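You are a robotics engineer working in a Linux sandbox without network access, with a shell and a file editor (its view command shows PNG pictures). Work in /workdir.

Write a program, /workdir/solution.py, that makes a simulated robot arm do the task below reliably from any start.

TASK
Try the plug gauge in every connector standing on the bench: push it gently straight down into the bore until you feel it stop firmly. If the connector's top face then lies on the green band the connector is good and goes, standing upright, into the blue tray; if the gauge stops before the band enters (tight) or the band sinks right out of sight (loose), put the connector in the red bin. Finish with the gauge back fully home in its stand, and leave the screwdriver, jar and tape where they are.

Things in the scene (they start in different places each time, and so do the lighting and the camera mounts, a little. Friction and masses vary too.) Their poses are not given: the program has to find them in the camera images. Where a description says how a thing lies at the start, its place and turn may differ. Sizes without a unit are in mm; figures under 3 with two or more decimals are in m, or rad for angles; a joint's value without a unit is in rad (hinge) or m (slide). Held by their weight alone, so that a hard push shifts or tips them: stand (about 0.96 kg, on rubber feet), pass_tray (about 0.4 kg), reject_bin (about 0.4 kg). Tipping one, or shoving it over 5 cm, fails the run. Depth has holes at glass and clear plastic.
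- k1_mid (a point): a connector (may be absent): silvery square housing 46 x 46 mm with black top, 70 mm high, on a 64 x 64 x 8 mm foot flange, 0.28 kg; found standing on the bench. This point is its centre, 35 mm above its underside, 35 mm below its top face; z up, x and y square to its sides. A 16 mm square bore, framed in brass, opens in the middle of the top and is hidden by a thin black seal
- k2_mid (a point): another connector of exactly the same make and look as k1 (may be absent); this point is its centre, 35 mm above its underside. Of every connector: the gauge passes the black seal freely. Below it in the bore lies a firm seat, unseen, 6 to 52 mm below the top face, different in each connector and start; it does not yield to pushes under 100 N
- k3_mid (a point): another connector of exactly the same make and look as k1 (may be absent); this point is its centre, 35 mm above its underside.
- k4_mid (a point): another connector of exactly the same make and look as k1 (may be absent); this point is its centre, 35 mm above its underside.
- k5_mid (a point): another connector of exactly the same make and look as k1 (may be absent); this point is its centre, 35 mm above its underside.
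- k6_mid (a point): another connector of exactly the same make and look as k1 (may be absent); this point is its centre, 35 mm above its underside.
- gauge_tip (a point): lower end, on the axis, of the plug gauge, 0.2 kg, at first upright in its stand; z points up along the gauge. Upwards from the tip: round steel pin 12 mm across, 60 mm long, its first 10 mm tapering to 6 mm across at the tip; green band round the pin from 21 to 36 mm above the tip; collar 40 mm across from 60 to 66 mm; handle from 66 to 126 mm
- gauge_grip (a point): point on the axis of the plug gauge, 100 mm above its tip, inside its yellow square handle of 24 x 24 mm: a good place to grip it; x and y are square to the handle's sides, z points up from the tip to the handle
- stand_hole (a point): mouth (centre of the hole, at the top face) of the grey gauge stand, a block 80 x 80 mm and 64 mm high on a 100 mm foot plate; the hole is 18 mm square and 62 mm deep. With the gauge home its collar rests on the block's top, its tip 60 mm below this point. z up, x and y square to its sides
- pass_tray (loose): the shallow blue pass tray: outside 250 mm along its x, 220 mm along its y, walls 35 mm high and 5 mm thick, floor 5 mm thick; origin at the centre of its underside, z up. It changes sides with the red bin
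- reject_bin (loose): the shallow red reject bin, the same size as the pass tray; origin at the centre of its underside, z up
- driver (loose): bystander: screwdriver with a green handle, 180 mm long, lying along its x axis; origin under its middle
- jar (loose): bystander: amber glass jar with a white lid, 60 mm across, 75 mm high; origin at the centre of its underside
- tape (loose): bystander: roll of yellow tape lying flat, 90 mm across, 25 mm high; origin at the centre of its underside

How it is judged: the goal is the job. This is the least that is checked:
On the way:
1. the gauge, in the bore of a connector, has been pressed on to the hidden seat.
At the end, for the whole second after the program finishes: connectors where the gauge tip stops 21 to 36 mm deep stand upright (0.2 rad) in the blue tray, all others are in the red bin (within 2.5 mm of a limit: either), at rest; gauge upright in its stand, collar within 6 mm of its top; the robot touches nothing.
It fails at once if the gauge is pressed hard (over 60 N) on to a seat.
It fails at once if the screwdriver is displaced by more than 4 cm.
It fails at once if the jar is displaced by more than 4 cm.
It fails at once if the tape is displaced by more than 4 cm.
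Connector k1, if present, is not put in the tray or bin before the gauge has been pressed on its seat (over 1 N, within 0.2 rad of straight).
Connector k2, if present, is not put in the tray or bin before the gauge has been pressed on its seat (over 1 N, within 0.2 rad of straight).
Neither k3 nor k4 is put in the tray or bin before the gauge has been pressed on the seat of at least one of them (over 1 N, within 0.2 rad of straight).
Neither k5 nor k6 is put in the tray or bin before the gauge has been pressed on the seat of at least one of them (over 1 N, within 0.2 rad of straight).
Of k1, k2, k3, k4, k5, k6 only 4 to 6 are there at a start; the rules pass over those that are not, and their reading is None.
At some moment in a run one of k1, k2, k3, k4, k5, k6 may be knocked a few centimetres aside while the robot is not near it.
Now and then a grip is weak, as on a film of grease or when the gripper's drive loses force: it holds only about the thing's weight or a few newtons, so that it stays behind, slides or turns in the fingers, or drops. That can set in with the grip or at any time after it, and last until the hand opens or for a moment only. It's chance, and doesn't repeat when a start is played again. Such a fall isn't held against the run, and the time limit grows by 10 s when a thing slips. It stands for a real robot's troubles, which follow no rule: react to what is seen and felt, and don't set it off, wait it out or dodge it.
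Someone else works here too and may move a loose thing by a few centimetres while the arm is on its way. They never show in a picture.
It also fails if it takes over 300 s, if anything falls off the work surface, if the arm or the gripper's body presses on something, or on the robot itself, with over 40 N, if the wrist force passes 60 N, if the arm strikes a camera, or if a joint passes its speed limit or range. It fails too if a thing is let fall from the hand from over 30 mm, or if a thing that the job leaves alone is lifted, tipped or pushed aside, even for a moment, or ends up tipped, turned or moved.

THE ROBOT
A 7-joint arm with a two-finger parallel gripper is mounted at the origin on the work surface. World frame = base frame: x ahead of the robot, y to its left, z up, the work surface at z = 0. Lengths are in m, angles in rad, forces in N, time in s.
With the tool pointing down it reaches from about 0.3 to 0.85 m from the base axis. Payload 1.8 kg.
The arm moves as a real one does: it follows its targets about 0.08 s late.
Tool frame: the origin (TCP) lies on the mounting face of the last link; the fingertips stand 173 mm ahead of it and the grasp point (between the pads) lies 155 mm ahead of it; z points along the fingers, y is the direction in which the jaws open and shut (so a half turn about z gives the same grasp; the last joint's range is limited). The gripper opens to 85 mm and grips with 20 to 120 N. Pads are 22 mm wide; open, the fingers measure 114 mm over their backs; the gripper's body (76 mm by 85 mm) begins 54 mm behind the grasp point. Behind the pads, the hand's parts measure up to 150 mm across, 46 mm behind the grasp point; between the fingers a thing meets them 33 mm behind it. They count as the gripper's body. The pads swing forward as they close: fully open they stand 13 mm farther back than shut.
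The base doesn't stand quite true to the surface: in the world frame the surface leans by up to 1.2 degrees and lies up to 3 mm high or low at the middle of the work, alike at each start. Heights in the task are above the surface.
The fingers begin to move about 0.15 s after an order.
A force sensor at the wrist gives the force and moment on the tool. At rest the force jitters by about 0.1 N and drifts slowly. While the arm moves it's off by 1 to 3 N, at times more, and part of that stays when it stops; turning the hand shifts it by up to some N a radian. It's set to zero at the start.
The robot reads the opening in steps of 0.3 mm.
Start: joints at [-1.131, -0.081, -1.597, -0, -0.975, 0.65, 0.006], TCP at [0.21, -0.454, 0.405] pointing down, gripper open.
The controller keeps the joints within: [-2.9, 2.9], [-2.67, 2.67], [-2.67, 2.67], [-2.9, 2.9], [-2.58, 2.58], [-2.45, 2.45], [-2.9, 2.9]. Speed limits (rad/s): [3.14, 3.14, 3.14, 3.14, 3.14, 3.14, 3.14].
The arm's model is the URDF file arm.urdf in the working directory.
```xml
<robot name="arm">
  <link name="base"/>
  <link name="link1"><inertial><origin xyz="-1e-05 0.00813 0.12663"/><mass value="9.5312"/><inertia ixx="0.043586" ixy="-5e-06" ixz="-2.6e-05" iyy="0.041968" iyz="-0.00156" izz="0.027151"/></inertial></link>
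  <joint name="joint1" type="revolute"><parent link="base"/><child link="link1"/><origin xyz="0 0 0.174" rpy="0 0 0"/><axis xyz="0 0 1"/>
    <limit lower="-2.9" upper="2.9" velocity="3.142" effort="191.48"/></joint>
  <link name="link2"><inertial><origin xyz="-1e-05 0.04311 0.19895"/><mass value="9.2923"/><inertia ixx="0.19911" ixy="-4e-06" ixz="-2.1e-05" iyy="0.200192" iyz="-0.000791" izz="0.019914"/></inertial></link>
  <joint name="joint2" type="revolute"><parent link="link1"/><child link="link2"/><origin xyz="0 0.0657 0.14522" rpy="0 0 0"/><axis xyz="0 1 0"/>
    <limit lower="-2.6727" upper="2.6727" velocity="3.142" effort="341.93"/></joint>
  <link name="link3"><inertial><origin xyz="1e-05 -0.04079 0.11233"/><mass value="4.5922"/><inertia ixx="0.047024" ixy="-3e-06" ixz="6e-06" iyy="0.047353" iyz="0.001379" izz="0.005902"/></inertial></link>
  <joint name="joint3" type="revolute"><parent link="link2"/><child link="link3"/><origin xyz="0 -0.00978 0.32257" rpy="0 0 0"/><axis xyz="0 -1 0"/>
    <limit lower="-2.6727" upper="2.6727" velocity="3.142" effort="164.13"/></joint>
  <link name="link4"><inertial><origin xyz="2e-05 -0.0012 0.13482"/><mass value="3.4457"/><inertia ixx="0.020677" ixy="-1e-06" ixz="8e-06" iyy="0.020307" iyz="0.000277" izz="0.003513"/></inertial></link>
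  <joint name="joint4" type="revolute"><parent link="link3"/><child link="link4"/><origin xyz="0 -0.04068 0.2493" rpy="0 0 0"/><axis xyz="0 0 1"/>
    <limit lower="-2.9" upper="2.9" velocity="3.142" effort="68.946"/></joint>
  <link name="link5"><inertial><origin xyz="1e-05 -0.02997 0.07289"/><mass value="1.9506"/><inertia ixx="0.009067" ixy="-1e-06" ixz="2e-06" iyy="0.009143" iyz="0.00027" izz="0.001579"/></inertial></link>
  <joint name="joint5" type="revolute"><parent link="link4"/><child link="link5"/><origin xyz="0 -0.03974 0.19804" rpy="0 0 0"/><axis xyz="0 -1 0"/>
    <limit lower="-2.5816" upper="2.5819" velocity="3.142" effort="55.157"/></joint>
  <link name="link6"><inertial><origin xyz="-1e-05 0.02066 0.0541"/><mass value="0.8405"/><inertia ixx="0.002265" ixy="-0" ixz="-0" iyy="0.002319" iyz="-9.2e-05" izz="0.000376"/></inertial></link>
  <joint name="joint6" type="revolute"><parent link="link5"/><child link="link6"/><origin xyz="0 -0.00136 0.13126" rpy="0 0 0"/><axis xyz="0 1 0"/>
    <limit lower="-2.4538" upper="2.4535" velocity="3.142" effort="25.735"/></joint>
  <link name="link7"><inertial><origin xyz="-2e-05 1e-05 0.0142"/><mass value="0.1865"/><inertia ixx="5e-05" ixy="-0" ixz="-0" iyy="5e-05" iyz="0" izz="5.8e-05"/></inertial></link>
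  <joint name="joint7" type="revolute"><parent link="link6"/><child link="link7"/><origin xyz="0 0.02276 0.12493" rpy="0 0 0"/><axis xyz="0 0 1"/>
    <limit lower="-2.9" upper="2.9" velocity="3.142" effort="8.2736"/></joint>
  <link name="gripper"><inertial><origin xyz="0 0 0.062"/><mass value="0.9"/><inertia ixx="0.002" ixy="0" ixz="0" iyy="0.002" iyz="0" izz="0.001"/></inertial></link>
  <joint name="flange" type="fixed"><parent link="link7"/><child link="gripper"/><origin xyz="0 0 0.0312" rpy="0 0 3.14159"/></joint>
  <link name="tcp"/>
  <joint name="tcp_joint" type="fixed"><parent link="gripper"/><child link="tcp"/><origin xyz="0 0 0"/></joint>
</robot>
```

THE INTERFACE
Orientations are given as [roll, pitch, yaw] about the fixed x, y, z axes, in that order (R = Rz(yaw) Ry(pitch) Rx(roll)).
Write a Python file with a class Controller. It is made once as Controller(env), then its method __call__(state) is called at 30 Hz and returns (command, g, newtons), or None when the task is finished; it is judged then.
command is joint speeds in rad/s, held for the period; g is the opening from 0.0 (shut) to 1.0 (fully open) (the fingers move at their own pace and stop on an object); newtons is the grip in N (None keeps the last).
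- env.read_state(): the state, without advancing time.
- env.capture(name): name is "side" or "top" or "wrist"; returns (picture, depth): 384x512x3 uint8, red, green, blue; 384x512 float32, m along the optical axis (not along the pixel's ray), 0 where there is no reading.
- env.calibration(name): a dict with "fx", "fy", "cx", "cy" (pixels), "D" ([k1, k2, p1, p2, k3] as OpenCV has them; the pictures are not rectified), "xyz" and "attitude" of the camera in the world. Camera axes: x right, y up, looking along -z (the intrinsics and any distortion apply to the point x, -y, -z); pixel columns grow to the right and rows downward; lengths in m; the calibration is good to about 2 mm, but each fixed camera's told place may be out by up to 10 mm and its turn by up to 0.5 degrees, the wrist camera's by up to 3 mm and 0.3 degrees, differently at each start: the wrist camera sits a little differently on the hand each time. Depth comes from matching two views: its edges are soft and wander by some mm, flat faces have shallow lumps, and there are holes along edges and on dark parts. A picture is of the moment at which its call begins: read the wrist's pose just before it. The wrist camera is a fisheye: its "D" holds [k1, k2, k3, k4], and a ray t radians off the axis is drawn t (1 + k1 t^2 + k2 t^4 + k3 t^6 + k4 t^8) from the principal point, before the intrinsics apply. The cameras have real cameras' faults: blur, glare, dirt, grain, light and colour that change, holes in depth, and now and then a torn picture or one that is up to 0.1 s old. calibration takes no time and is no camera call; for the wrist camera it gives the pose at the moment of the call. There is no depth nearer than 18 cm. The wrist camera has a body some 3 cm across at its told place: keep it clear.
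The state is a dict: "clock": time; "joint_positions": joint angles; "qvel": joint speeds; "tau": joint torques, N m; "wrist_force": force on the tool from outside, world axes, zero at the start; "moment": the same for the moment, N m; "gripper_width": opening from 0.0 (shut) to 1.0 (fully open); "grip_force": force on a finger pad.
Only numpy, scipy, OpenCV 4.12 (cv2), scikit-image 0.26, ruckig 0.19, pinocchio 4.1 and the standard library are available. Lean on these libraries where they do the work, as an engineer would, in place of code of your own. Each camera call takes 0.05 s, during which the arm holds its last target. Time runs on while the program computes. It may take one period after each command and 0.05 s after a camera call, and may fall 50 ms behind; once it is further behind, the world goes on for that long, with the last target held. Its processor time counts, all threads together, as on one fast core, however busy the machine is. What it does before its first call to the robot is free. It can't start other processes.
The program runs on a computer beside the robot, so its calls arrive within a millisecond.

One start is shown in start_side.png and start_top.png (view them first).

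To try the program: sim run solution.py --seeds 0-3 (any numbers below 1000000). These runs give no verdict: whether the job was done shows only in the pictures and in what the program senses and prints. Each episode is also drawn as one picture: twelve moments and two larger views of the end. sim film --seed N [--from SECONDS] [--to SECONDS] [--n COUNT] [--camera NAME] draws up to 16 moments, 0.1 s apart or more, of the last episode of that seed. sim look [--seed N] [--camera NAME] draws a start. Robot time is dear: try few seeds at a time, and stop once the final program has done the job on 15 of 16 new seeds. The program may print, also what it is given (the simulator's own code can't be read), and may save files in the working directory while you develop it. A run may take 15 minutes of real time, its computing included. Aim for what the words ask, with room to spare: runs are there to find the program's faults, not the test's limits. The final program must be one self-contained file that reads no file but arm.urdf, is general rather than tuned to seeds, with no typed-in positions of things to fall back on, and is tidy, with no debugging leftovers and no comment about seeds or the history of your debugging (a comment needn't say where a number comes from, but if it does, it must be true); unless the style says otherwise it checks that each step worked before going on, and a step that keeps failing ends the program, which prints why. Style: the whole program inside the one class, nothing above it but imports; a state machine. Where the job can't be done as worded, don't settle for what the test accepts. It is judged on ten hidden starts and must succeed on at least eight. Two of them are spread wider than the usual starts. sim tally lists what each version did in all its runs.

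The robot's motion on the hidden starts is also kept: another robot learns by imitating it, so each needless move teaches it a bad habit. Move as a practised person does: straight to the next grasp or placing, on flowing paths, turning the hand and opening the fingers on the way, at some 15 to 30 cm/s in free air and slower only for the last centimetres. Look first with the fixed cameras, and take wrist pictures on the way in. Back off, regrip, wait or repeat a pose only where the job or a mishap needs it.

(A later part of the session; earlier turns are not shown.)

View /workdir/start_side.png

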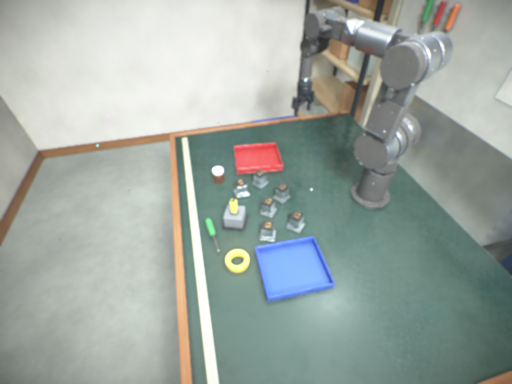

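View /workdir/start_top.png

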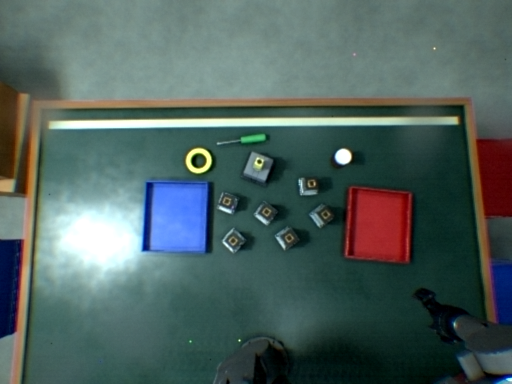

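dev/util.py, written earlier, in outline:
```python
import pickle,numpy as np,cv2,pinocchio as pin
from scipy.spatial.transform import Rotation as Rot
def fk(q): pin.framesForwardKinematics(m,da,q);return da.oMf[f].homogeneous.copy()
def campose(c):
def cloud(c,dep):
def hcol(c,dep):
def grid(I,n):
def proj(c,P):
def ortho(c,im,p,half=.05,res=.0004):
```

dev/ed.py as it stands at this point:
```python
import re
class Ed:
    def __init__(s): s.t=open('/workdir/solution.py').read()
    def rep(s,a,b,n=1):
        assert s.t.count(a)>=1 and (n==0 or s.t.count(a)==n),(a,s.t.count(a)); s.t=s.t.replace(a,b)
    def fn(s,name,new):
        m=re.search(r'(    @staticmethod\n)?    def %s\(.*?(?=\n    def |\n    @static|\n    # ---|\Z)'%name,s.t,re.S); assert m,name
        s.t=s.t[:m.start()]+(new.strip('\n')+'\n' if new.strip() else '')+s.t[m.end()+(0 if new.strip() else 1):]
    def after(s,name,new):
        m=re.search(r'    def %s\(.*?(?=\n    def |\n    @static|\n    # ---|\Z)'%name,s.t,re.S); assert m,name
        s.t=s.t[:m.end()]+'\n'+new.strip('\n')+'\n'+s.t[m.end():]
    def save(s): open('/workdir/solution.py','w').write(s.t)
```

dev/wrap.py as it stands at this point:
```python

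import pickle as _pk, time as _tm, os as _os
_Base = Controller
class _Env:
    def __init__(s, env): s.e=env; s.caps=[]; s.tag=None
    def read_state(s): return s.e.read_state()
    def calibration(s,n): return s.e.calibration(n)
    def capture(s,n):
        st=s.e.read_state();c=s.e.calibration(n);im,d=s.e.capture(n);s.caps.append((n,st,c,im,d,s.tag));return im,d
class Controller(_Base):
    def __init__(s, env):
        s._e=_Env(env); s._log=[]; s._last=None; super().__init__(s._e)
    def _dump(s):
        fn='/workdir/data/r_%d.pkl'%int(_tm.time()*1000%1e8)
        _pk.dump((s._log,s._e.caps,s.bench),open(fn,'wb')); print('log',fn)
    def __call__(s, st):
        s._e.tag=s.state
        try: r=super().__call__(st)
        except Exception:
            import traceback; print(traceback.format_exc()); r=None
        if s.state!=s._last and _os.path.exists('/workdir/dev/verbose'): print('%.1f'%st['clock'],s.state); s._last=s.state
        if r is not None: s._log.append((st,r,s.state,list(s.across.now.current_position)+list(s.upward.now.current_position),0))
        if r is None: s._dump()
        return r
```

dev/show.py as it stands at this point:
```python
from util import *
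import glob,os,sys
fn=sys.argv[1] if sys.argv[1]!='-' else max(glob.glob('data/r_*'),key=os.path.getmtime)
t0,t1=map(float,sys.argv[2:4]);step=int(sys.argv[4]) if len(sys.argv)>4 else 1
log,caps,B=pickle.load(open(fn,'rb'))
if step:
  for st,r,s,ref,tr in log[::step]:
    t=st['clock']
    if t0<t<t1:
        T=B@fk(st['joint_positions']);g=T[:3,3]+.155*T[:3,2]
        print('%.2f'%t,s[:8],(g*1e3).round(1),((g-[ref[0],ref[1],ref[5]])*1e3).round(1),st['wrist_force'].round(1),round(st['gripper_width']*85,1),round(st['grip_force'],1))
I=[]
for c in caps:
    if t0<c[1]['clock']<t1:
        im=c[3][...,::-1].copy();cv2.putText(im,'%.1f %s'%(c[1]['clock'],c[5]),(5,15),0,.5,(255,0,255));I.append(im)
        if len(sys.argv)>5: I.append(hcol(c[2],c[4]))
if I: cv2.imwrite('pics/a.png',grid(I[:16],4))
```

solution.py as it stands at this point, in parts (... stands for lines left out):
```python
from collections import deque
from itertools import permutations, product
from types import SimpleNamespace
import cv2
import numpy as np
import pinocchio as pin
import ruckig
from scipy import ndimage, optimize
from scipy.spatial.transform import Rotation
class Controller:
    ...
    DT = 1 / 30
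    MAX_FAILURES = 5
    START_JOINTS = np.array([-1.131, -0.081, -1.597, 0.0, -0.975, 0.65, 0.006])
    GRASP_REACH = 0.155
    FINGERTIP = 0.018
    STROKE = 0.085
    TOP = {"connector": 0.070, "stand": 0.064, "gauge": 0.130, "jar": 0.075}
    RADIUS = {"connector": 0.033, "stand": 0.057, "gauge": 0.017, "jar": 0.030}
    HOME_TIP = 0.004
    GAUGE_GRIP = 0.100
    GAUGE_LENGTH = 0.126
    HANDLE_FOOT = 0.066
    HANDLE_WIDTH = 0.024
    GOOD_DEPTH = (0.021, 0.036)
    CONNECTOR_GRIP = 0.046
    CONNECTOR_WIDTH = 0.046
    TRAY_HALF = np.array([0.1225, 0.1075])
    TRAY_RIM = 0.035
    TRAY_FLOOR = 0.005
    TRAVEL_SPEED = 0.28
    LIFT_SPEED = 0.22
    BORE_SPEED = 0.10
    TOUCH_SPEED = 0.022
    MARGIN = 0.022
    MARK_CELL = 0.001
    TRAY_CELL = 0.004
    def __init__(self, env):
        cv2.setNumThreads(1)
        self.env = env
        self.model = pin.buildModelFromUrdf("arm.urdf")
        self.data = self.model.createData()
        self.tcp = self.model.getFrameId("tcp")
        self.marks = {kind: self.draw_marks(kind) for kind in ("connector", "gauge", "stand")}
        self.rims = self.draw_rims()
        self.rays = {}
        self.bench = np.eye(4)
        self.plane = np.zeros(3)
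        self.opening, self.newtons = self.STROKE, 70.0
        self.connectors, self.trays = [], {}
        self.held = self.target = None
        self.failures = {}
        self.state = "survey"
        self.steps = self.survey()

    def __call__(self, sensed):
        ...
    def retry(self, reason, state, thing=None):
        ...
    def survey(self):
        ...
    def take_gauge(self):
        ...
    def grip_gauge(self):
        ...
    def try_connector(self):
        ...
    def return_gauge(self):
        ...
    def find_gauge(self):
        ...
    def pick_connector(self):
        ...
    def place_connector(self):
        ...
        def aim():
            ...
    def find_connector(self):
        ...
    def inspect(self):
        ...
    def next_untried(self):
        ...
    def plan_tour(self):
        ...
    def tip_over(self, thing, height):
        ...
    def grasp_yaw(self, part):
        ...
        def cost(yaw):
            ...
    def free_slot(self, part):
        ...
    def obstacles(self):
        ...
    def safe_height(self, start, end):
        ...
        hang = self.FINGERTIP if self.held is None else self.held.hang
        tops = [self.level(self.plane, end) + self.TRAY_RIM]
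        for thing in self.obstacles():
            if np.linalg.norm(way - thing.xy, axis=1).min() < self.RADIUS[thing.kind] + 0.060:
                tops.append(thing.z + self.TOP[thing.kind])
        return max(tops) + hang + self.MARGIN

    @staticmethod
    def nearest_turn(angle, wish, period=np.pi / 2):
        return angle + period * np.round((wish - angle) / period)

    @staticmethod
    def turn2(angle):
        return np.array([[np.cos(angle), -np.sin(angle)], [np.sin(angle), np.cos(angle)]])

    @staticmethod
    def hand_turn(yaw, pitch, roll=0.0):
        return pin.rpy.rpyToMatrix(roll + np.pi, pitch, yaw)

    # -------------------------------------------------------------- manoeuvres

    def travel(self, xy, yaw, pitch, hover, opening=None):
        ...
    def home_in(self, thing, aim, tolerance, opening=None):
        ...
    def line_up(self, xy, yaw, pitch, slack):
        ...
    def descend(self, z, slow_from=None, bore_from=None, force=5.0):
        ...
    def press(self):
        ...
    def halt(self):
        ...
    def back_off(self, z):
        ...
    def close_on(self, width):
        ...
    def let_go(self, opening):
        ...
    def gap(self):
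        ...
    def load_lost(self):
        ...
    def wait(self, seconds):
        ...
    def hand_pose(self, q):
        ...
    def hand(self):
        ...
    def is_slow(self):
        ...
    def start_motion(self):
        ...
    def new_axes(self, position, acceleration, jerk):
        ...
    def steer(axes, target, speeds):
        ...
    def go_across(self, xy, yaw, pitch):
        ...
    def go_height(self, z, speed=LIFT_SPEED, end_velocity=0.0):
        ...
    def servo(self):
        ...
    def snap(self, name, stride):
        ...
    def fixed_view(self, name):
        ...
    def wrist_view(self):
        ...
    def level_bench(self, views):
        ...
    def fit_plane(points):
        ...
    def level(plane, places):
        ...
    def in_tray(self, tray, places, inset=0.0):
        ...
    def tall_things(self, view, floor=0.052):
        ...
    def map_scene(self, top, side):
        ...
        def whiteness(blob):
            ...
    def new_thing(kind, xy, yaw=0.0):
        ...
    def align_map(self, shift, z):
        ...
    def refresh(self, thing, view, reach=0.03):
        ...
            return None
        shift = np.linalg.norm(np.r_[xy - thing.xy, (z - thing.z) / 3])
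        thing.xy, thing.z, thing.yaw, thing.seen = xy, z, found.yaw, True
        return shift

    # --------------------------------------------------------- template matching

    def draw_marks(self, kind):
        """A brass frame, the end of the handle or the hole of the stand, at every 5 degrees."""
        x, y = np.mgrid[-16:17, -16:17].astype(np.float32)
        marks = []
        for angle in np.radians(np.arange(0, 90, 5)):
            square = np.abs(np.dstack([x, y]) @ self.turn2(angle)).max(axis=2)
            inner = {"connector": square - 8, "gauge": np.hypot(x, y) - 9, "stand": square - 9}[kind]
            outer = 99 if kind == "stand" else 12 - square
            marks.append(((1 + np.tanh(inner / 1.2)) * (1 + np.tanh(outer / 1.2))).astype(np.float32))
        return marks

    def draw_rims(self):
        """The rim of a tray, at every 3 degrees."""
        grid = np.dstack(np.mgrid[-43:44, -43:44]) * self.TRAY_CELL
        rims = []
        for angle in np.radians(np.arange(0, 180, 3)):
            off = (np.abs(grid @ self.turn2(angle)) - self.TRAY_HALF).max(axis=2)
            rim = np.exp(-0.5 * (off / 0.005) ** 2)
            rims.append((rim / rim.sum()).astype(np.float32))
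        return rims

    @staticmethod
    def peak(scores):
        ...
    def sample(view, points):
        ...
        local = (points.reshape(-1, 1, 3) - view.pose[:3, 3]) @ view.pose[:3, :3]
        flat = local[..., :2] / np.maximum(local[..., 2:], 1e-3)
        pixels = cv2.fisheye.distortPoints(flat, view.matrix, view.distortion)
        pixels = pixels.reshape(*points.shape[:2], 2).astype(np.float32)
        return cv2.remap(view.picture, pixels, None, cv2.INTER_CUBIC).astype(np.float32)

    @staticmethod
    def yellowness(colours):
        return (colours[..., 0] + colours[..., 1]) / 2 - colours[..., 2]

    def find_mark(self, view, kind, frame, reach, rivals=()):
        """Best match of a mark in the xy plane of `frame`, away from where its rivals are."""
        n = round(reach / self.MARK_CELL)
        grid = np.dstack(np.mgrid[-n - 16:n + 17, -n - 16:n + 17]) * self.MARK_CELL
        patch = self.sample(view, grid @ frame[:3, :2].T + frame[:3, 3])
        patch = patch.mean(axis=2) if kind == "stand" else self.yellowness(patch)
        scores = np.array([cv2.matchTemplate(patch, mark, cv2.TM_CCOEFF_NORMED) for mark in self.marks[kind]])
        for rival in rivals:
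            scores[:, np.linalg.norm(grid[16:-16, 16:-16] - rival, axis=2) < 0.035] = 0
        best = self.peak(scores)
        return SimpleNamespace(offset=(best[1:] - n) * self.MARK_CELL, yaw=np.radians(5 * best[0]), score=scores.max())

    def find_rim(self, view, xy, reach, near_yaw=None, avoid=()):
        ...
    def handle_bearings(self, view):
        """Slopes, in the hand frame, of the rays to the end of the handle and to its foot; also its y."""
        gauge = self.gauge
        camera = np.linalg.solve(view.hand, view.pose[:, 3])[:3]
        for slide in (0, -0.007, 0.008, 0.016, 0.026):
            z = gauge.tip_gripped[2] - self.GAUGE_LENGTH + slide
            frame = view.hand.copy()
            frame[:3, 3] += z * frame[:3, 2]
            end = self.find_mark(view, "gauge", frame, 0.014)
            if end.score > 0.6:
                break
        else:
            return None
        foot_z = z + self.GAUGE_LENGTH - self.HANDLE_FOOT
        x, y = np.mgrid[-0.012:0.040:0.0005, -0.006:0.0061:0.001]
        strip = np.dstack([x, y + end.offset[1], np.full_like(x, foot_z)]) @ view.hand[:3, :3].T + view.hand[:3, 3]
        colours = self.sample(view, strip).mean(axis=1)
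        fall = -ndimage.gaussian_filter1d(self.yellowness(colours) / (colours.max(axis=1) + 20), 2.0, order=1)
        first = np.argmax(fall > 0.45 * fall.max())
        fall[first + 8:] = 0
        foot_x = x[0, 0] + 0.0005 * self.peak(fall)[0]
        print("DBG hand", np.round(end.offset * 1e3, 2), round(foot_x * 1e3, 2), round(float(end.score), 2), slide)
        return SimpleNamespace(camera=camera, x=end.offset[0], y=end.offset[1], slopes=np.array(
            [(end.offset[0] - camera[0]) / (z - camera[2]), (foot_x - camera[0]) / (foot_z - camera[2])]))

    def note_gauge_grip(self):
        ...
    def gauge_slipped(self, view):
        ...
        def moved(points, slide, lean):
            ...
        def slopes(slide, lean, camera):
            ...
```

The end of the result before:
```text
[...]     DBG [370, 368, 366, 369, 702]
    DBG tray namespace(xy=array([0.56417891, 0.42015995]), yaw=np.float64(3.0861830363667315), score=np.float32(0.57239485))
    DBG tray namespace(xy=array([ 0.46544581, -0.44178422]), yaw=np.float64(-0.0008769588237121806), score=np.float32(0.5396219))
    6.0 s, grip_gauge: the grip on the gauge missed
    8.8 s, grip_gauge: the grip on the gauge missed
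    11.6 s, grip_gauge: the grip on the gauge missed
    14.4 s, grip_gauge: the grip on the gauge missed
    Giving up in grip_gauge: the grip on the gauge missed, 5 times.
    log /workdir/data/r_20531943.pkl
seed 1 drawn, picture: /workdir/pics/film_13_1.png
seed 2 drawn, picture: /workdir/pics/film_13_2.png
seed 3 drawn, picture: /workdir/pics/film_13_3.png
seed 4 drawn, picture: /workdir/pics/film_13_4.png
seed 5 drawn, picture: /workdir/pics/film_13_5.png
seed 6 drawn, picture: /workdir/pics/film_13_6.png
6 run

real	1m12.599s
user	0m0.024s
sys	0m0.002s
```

```bash
cd /workdir; grep -A14 -E "^seed [2346]:" out1.txt | grep -E "seed|hand|hang|gauge" | cut -c1-100; grep -A150 "^seed 5" out1.txt | grep -E "hand|slip" | head -50; python dev/show.py data/r_20519300.pkl 28.5 32.5 2 ; cat > dev/a6.py <<'E'
from util import *
import glob,os,sys
I=[];J=[]
for fn in ['20511774','20512093','20520777','20531943','20519300','20463451']:
    log,caps,B=pickle.load(open(f'data/r_{fn}.pkl','rb'))
    c=[c for c in caps if c[5]=='grip_gauge' or c[5]=='take_gauge'][2]
    I.append(cv2.resize(c[3][190:275,230:305,::-1],(300,340),interpolation=cv2.INTER_CUBIC))
    T=fk(c[1]['joint_positions']);g=np.dstack(np.mgrid[-.03:.0295:.0002,-.025:.035:.0002]);P=np.dstack([g,g[...,0]*0+.129])@T[:3,:3].T+T[:3,3]
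    im=cv2.remap(c[3],proj(c[2],P),None,cv2.INTER_CUBIC).astype(float);y=(im[...,0]+im[...,1])/2-im[...,2]
    J.append(np.vstack([im[:,:300,::-1],np.dstack([np.clip(y*1.5,0,255)]*3)[:,:300]]).astype(np.uint8))
cv2.imwrite('pics/t.png',np.vstack([np.hstack(I),np.hstack(J)]))
E
python dev/a6.py
```

View /workdir/pics/t.png

```text
seed 2: ran (18.53 s, 0.17 s of it while the program computed)
    DBG 3.1 gauge [-7.2 -4. ] 0.9 0.06 0.85 [ 0.025  0.011 -0.047]
    DBG hang 0.1003800758746921 [0.2 0. ]
    DBG hang 0.10029494745500882 [0.2 0.1]
    DBG hang 0.100299443163155 [0.2 0.1]
    DBG hang 0.10024841307391937 [0.2 0.1]
    DBG hang 0.10029981885007017 [0.2 0.1]
    5.9 s, grip_gauge: the grip on the gauge missed
    DBG 5.9 gauge [ 0.2 -0.2] 0.0 0.06 0.86 [-0.014  0.001 -0.013]
seed 3: ran (18.22 s, 0.16 s of it while the program computed)
    DBG 2.8 gauge [1.7 6.1] -6.1 0.29 0.79 [ 0.038  0.022 -0.041]
    DBG hang 0.0996374416675954 [-0.1  0.4]
    DBG hang 0.09959300608476067 [-0.1  0.4]
    DBG hang 0.09962496331691838 [-0.1  0.4]
    DBG hang 0.09956513587309639 [-0.1  0.4]
    DBG hang 0.09958596151393925 [-0.1  0.4]
    5.6 s, grip_gauge: the grip on the gauge missed
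    DBG 5.6 gauge [ 0. -0.] 0.0 0.28 0.77 [-0.015  0.001 -0.011]
seed 4: ran (34.02 s, 0.17 s of it while the program computed)
    DBG 2.9 gauge [ 7.3 -1. ] 7.0 0.39 0.88 [ 0.037  0.014 -0.036]
    DBG hand [-0.35  0.17] 10.47 0.68 0
    DBG hang 0.09993303220135835 [-0.2  0.4]
    DBG hand [-0.31  0.15] 10.5 0.68 0
    DBG hang 0.09992423432940827 [-0.2  0.3]
    6.9 s, try_connector: the gauge slipped in the fingers
seed 6: ran (18.58 s, 0.15 s of it while the program computed)
    DBG 3.1 gauge [4.5 2.3] -1.1 1.39 0.89 [ 0.037  0.026 -0.04 ]
    DBG hang 0.1004491583657545 [-0.1  0. ]
    DBG hang 0.10048394010799509 [-0.1  0.1]
    DBG hang 0.10042514783387187 [-0.1  0.1]
    DBG hang 0.10044280548303201 [-0.1  0.1]
    DBG hang 0.10041880063635572 [-0.1  0.1]
    6.0 s, grip_gauge: the grip on the gauge missed
    DBG 6.0 gauge [ 0.2 -1.1] -0.1 1.39 0.87 [-0.014 -0.002 -0.012]
    DBG hand [0.34 0.81] 11.43 0.7 0
    DBG hand [0.42 0.77] 11.08 0.68 0
    DBG hand [0.4  0.96] 11.06 0.7 0
    DBG slip -0.22 -0.005
    DBG hand [0.34 0.96] 11.13 0.68 0
    DBG slip -0.23 -0.002
    DBG hand [0.3  0.91] 11.25 0.67 0
    DBG slip -0.15 0.001
    DBG hand [0.3  0.86] 11.47 0.68 0
    DBG slip 0.05 0.006
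    DBG hand [0.58 0.91] 11.22 0.62 0
    DBG slip 0.11 -0.003
    15.8 s, try_connector: the gauge slipped in the fingers
    DBG hand [0.54 0.93] 11.48 0.73 0
    DBG slip 0.25 0.003
    DBG hand [1.57 0.84] 11.92 0.66 0
    DBG hand [1.54 0.84] 12.04 0.65 0
    DBG hand [1.47 0.9 ] 12.08 0.64 0
    DBG slip 0.01 0.003
    DBG hand [1.47 0.91] 12.37 0.66 0
    DBG slip 0.26 0.01
    27.4 s, try_connector: the gauge slipped in the fingers
    DBG hand [1.55 0.9 ] 12.14 0.72 0
    DBG slip 0.13 0.004
    DBG hand [0.96 0.81] 11.96 0.66 0
    DBG hand [0.8  0.82] 11.67 0.66 0
    DBG hand [0.86 0.86] 0.52 0.6 0
    DBG slip -15.8 -0.263
    DBG hand [0.92 0.9 ] 11.46 0.63 0
    DBG slip -0.27 -0.009
    DBG hand [0.9  0.88] 11.55 0.62 0
    DBG slip -0.22 -0.007
    DBG hand [0.83 0.92] 11.42 0.63 0
    DBG slip -0.38 -0.009
    DBG hand [0.95 0.89] 11.58 0.62 0
    DBG slip -0.17 -0.007
    DBG hand [0.87 0.85] 11.36 0.62 0
    DBG slip -0.38 -0.011
    42.7 s, try_connector: the gauge slipped in the fingers
    DBG hand [0.93 0.86] 11.97 0.74 0
    DBG slip 0.16 0.003
    DBG hand [1.17 0.74] 11.84 0.67 0
    DBG hand [1.22 0.81] 12.12 0.67 0
    DBG hand [1.24 0.94] 11.55 0.62 0
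    DBG slip -0.28 -0.011
    52.4 s, try_connector: the gauge slipped in the fingers
    DBG hand [-0.13  0.94] 13.81 0.73 0
    DBG slip 0.34 0.06
    DBG hand [-0.1   0.91] 13.86 0.72 0
    DBG slip 0.41 0.061
28.52 pick_con [596.8 -13.6 178.1] [26.9 14.8 12.1] [2.3 1.5 1.9] 67.9 0.0
28.58 pick_con [582.1 -22.7 175.5] [26.8 14.9 16.3] [1.6 0.8 1.3] 67.9 0.0
28.65 pick_con [567.3 -31.9 170.2] [24.6 14.8 18.4] [ 0.4 -0.1  1.4] 67.9 0.0
28.72 pick_con [552.9 -41.  162.8] [20.1 13.9 18.2] [0.3 0.9 0.8] 67.9 0.0
28.78 pick_con [540.6 -49.9 155.1] [14.6 11.5 17.9] [1.  1.1 1.1] 67.9 0.0
28.85 pick_con [531.7 -57.8 147.7] [ 9.6  7.4 17.5] [ 0.  -0.3  0.4] 67.9 0.0
28.92 pick_con [525.9 -63.6 140.4] [ 5.3  3.2 15.4] [-0.3 -0.5  0.3] 67.9 0.0
28.98 pick_con [521.6 -66.4 133.2] [ 1.3  0.7 10.7] [ 0.3  0.1 -0.2] 67.9 0.0
29.10 pick_con [520.1 -66.8 126.9] [-0.4 -0.   5.2] [ 0.7  0.8 -0.8] 67.9 0.0
29.17 pick_con [521.5 -67.1 126.2] [ 0.6 -1.1  4.6] [0.6 0.8 0.4] 67.9 0.0
29.23 pick_con [521.7 -67.1 125. ] [ 0.5 -1.7  3.9] [ 0.5  0.3 -0. ] 67.9 0.0
29.30 pick_con [521.2 -67.  123.7] [-0.  -1.7  4.8] [-0.1  0.6 -0.1] 67.9 0.0
29.37 pick_con [521.9 -67.  122.4] [ 0.7 -1.7  8.7] [0.4 0.9 0.7] 67.9 0.0
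29.43 pick_con [522.6 -66.7 119.2] [ 1.3 -1.4 13.8] [0.7 0.8 0.9] 67.9 0.0
29.50 pick_con [522.7 -66.5 112.6] [ 1.4 -1.2 17.6] [0.4 0.8 0.5] 67.9 0.0
29.57 pick_con [522.1 -66.1 102.6] [ 0.8 -0.8 19. ] [1.3 0.4 0.3] 67.9 0.0
29.63 pick_con [521.  -65.6  90.5] [-0.2 -0.4 18. ] [1.5 0.2 0.2] 67.9 0.0
29.70 pick_con [520.1 -65.3  78.1] [-1.1 -0.  15.4] [ 1.1  0.7 -0.6] 67.9 0.0
29.77 pick_con [519.6 -65.1  66.8] [-1.6  0.2 11.2] [-0.1  0.7 -0.5] 67.9 0.0
29.83 pick_con [519.2 -65.   57.7] [-2.   0.3  6. ] [ 0.5  0.7 -0.6] 67.9 0.0
29.90 pick_con [519.  -64.9  51.8] [-2.2  0.4  1.5] [ 0.6  0.6 -1.1] 67.9 0.0
29.97 pick_con [519.5 -64.9  49.4] [-1.8  0.4 -0.6] [ 0.6  0.8 -0.2] 67.9 0.0
30.03 pick_con [520.7 -65.   49.7] [-0.5  0.3 -0.4] [0.6 0.6 0. ] 67.9 0.0
30.10 pick_con [521.5 -65.   50. ] [ 0.2  0.3 -0. ] [0.5 0.5 0.6] 67.9 0.0
30.17 pick_con [520.7 -64.9  49.5] [-0.6  0.4 -0.5] [ 0.1  0.6 -0.2] 67.9 0.0
30.23 pick_con [521.1 -64.9  49.7] [-0.2  0.4 -0.3] [ 0.5  0.9 -0. ] 62.4 0.0
30.30 pick_con [521.3 -64.9  49.9] [ 0.1  0.4 -0.1] [0.8 0.8 0.3] 52.6 0.0
30.37 pick_con [520.9 -65.2  50.4] [-0.3  0.1  0.3] [-0.9  0.6 -1.3] 45.1 73.5
30.43 pick_con [522.6 -64.9  50. ] [ 1.4  0.4 -0.1] [ 3.1  1.  13.7] 45.1 75.9
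30.50 place_co [521.6 -65.   50. ] [ 0.4  0.3 -0.1] [ 0.   1.4 -0.3] 45.1 73.7
30.57 place_co [521.8 -65.1  49.9] [ 0.6  0.2 -0.8] [ 0.4 -0.1  0.4] 45.1 74.3
30.63 place_co [521.8 -65.1  49.8] [ 0.6  0.2 -3.4] [ 0.8 -0.1  1.3] 45.7 19.7
30.70 place_co [521.9 -65.1  49.8] [ 0.6  0.2 -8.7] [ 1.   0.4 -1.2] 45.7 13.0
30.77 place_co [520.9 -64.9  51.1] [ -0.3   0.4 -16.2] [ 0.9  0.8 -2.4] 45.7 12.4
30.83 place_co [517.6 -64.5  56.4] [ -3.6   0.8 -22.2] [ 0.1  0.1 -2. ] 45.7 11.2
30.90 place_co [516.4 -64.5  66.4] [ -4.8   0.8 -24.7] [-0.1  0.2 -1.4] 45.7 7.9
30.97 place_co [518.2 -64.9  80.7] [ -3.    0.6 -23.1] [ 0.4 -0.3 -1.6] 45.7 6.3
31.03 place_co [521.  -65.1  95.8] [  0.3   1.6 -19.7] [ 0.6  0.8 -0.2] 41.5 0.0
31.10 find_con [522.3 -65.4 109.9] [  3.2   4.5 -15. ] [1.6 0.6 0.1] 31.0 0.0
31.17 find_con [522.  -65.6 121.4] [ 5.6 10.5 -9.7] [0.8 1.6 1. ] 20.2 0.0
31.23 find_con [520.1 -69.3 129.7] [ 7.9 16.2 -4.4] [0.7 2.  1.3] 9.8 0.0
31.30 find_con [517.  -76.6 134.8] [10.2 21.4 -0.2] [0.8 1.8 0.5] 0.7 0.0
31.37 find_con [514.1 -87.2 138.8] [14.  25.7  3.7] [1.2 2.5 1.7] 0.0 0.0
31.43 find_con [ 509.6 -101.2  141.4] [16.8 28.2  6.2] [1.4 1.2 2.6] 0.0 0.0
31.50 find_con [ 501.3 -116.8  140.8] [16.1 29.7  5.7] [0.4 2.  1. ] 0.0 0.0
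31.57 find_con [ 493.1 -133.9  140.2] [15.4 29.7  5.1] [ 1.2  1.6 -0.1] 0.0 0.0
31.63 find_con [ 485.8 -151.4  140.3] [15.6 29.2  5.2] [ 2.2  1.7 -0.7] 0.0 0.0
31.70 find_con [ 478.3 -168.9  140.5] [15.6 28.8  5.3] [0.2 1.1 0.6] 0.0 0.0
31.77 find_con [ 470.6 -186.3  140.4] [15.6 28.5  5.3] [1.7 1.3 0.2] 0.0 0.0
31.83 find_con [ 463.  -203.6  140.4] [15.5 28.2  5.3] [1.5 2.6 0.3] 0.0 0.0
31.90 find_con [ 455.2 -220.9  140.4] [15.3 28.   5.3] [ 2.   1.6 -0.2] 0.0 0.0
31.97 find_con [ 446.7 -237.4  140.3] [14.3 28.5  5.2] [ 1.1  3.4 -0.2] 0.0 0.0
32.03 find_con [ 437.9 -253.8  139.8] [13.  29.2  4.6] [ 1.   2.6 -0.2] 0.0 0.0
```

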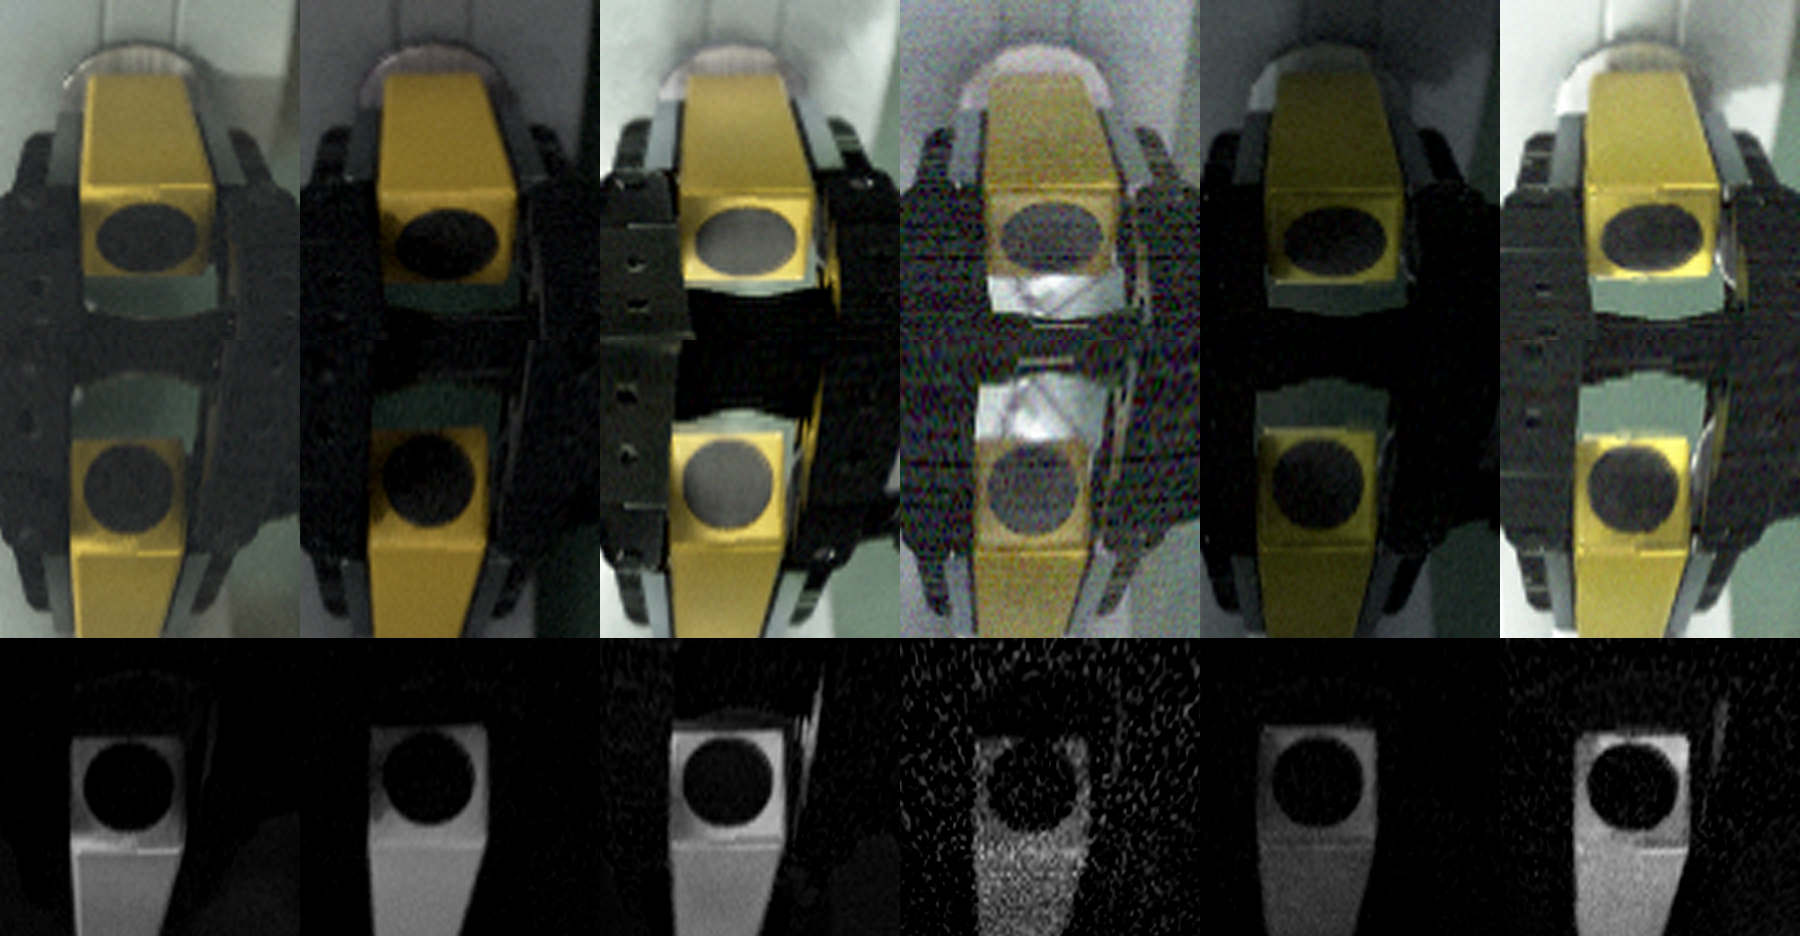

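```bash
cd /workdir; cat > dev/e3.py <<'E'
from ed import *
e=Ed()
e.rep('''for kind in ("connector", "gauge", "stand")}''','''for kind in ("connector", "gauge", "stand", "held")}''')
e.fn('draw_marks','''
    def draw_marks(self, kind):
        """A brass frame, the end of the handle or the hole of the stand, at every 5 degrees.

        The held handle is always square to the camera, which also sees its yellow side.
        """
        grid = np.dstack(np.mgrid[-16:17, -16:17]).astype(float)
        marks = []
        for angle in np.radians([0] if kind == "held" else np.arange(0, 90, 5)):
            square = np.abs(grid @ self.turn2(angle)).max(axis=2)
            disc = np.linalg.norm(grid, axis=2)
            inner, outer = {"connector": (square - 8, 12 - square),
                            "gauge": (disc - 9, 12 - square),
                            "held": (disc - 9, 12 - np.maximum(-grid[..., 0], np.abs(grid[..., 1]))),
                            "stand": (square - 9, np.inf)}[kind]
            marks.append(((1 + np.tanh(inner / 1.2)) * (1 + np.tanh(outer / 1.2))).astype(np.float32))
        return marks
''')
e.rep('''        patch = patch.mean(axis=2) if kind == "stand" else self.yellowness(patch)
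''','''        patch = cv2.GaussianBlur(patch, (5, 5), 0.9)
        patch = patch.mean(axis=2) if kind == "stand" else self.yellowness(patch)
''')
e.fn('yellowness','''
    @staticmethod
    def yellowness(colours):
        bright = (colours[..., 0] + colours[..., 1]) / 2
        return (bright - colours[..., 2]) / (bright + 40)
''')
e.rep('self.find_mark(view, "gauge", frame, 0.014)','self.find_mark(view, "held", frame, 0.014)')
e.rep('''        colours = self.sample(view, strip).mean(axis=1)
        fall = -ndimage.gaussian_filter1d(self.yellowness(colours) / (colours.max(axis=1) + 20), 2.0, order=1)
        first = np.argmax(fall > 0.45 * fall.max())
        fall[first + 8:] = 0
        foot_x = x[0, 0] + 0.0005 * self.peak(fall)[0]
''','''        yellow = self.yellowness(self.sample(view, strip).mean(axis=1))
        foot = np.cumsum(yellow - 0.6 * yellow[:12].mean()).argmax()
        fall = -ndimage.gaussian_filter1d(yellow, 2.5, order=1)
        fall[np.abs(np.arange(len(fall)) - foot) > 6] = 0
        foot_x = x[0, 0] + 0.0005 * self.peak(fall)[0]
''')
e.rep('[-0.012:0.040:0.0005, -0.006:0.0061:0.001]','[-0.010:0.040:0.0005, -0.008:0.0081:0.001]')
e.save()
E
python dev/e3.py; cat > dev/rp.py <<'E'
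import sys;sys.path.insert(0,'/workdir')
from util import *
import solution,glob,os
class Env:
    def set(s,c): s.c=c
    def read_state(s): return s.c[1]
    def calibration(s,n): return s.c[2]
    def capture(s,n): return s.c[3],s.c[4]
def load(fn):
    if os.path.isdir(fn):
        log,B=pickle.load(open(fn+'/log','rb'));caps=[pickle.load(open(f,'rb')) for f in sorted(glob.glob(fn+'/c*'))]
        return log,caps,B
    return pickle.load(open(fn,'rb'))
def latest(): return max(glob.glob('data/r_*'),key=os.path.getmtime)
def make(B):
    c=solution.Controller(Env());c.bench=B;c.DBGv=0;return c
def view(C,c): C.env.set(c);C.sensed=c[1];return C.wrist_view()
E
python - <<'E'
import re
t=open('/workdir/dev/wrap.py').read()
t=t.replace("""        fn='/workdir/data/r_%d.pkl'%int(_tm.time()*1000%1e8)
        _pk.dump((s._log,s._e.caps,s.bench),open(fn,'wb')); print('log',fn)""","""        fn='/workdir/data/r_%d'%int(_tm.time()*1000%1e8); _os.mkdir(fn)
        _pk.dump((s._log,s.bench),open(fn+'/log','wb')); print('log',fn)
        for i,c in enumerate(s._e.caps): _pk.dump(c,open(fn+'/c%03d'%i,'wb'))""")
open('/workdir/dev/wrap.py','w').write(t)
t=open('/workdir/dev/show.py').read()
t=t.replace("from util import *","from rp import *").replace("pickle.load(open(fn,'rb'))","load(fn)")
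open('/workdir/dev/show.py','w').write(t)
E
cat > dev/a7.py <<'E'
from rp import *
import io,contextlib
for fn in ['20511774','20512093','20520777','20531943','20519300','20463451']:
    log,caps,B=load(f'data/r_{fn}.pkl');C=make(B);C.gauge=C.new_thing('gauge',np.zeros(2));C.gauge.tip_gripped=np.array([0,0,.1])
    print(fn)
    for c in [c for c in caps[3:] if c[5] in('grip_gauge','take_gauge','try_connector')][:11]: C.handle_bearings(view(C,c))
E
python dev/a7.py; df -h /workdir | tail -1
```

```text
20511774
DBG hand [0.16 0.39] 10.49 0.88 0
DBG hand [0.15 0.4 ] 10.51 0.89 0
DBG hand [0.16 0.43] 10.55 0.88 0
DBG hand [0.16 0.38] 10.54 0.89 0
DBG hand [0.18 0.37] 10.55 0.89 0
DBG hand [0.19 0.38] 10.36 0.89 0
DBG hand [0.21 0.39] 10.34 0.88 0
DBG hand [0.19 0.38] 10.39 0.88 0
DBG hand [0.2 0.4] 10.35 0.89 0
DBG hand [0.19 0.37] 10.37 0.89 0
20512093
DBG hand [-1.39  0.55] 10.89 0.91 0
DBG hand [-1.49  0.57] 10.9 0.9 0
DBG hand [-1.36  0.55] 10.94 0.92 0
DBG hand [-1.39  0.56] 10.89 0.91 0
DBG hand [-1.39  0.55] 10.92 0.91 0
DBG hand [-1.06  0.59] 11.24 0.91 0
DBG hand [-1.02  0.55] 11.23 0.91 0
DBG hand [-1.05  0.56] 11.2 0.91 0
DBG hand [-1.03  0.53] 11.23 0.91 0
DBG hand [-1.03  0.55] 11.2 0.91 0
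20520777
DBG hand [-0.81  0.08] 10.42 0.89 0
DBG hand [-0.77  0.05] 10.42 0.89 0
DBG hand [-0.41 -0.  ] 10.43 0.76 0
DBG hand [-0.28  0.01] 10.37 0.76 0
DBG hand [-0.4   0.05] 10.37 0.77 0
DBG hand [-0.76  0.22] 10.82 0.88 0
DBG hand [-0.7   0.21] 10.88 0.88 0
DBG hand [-0.25  0.27] 10.93 0.74 0
DBG hand [-0.21  0.17] 10.96 0.74 0
DBG hand [-0.06  0.19] 10.93 0.74 0
DBG hand [-0.23  0.23] 11.17 0.89 0
20531943
DBG hand [0.76 1.12] 10.59 0.85 0
DBG hand [0.58 1.08] 10.41 0.85 0
DBG hand [0.81 1.12] 10.57 0.86 0
DBG hand [1.14 1.12] 10.68 0.86 0
DBG hand [0.93 1.16] 10.79 0.86 0
DBG hand [0.48 1.14] 10.41 0.85 0
DBG hand [0.59 1.13] 10.34 0.86 0
DBG hand [0.55 1.24] 10.75 0.87 0
DBG hand [0.68 1.19] 10.57 0.88 0
DBG hand [0.49 1.35] 10.7 0.84 0
20519300
DBG hand [-0.91 -1.7 ] 11.12 0.96 0
DBG hand [-0.93 -1.63] 11.09 0.96 0
DBG hand [-0.99 -1.74] 11.27 0.96 0
DBG hand [-1.05 -1.65] 11.22 0.96 0
DBG hand [-0.92 -1.77] 10.95 0.97 0
DBG hand [-0.99 -1.7 ] 11.29 0.96 0
DBG hand [-0.9  -1.73] 10.96 0.97 0
DBG hand [-0.99 -1.64] 11.13 0.96 0
DBG hand [-0.98 -1.7 ] 10.82 0.96 0
DBG hand [-0.98 -1.6 ] 11.07 0.96 0
DBG hand [-0.83 -1.73] 10.98 0.96 0
20463451
DBG hand [0.27 1.17] 11.4 0.95 0
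DBG hand [0.22 1.18] 11.32 0.95 0
DBG hand [0.07 1.35] 11.3 0.95 0
DBG hand [0.  1.4] 11.29 0.94 0
DBG hand [-0.01  1.33] 11.37 0.93 0
DBG hand [-0.01  1.35] 11.3 0.93 0
DBG hand [0.05 1.2 ] 11.34 0.93 0
DBG hand [0.03 1.35] 11.19 0.94 0
DBG hand [0.16 1.36] 11.37 0.94 0
DBG hand [0.16 1.34] 11.32 0.95 0
DBG hand [0.23 1.32] 11.2 0.95 0
/dev/vda        252G  2.7G   79G   4% /
```

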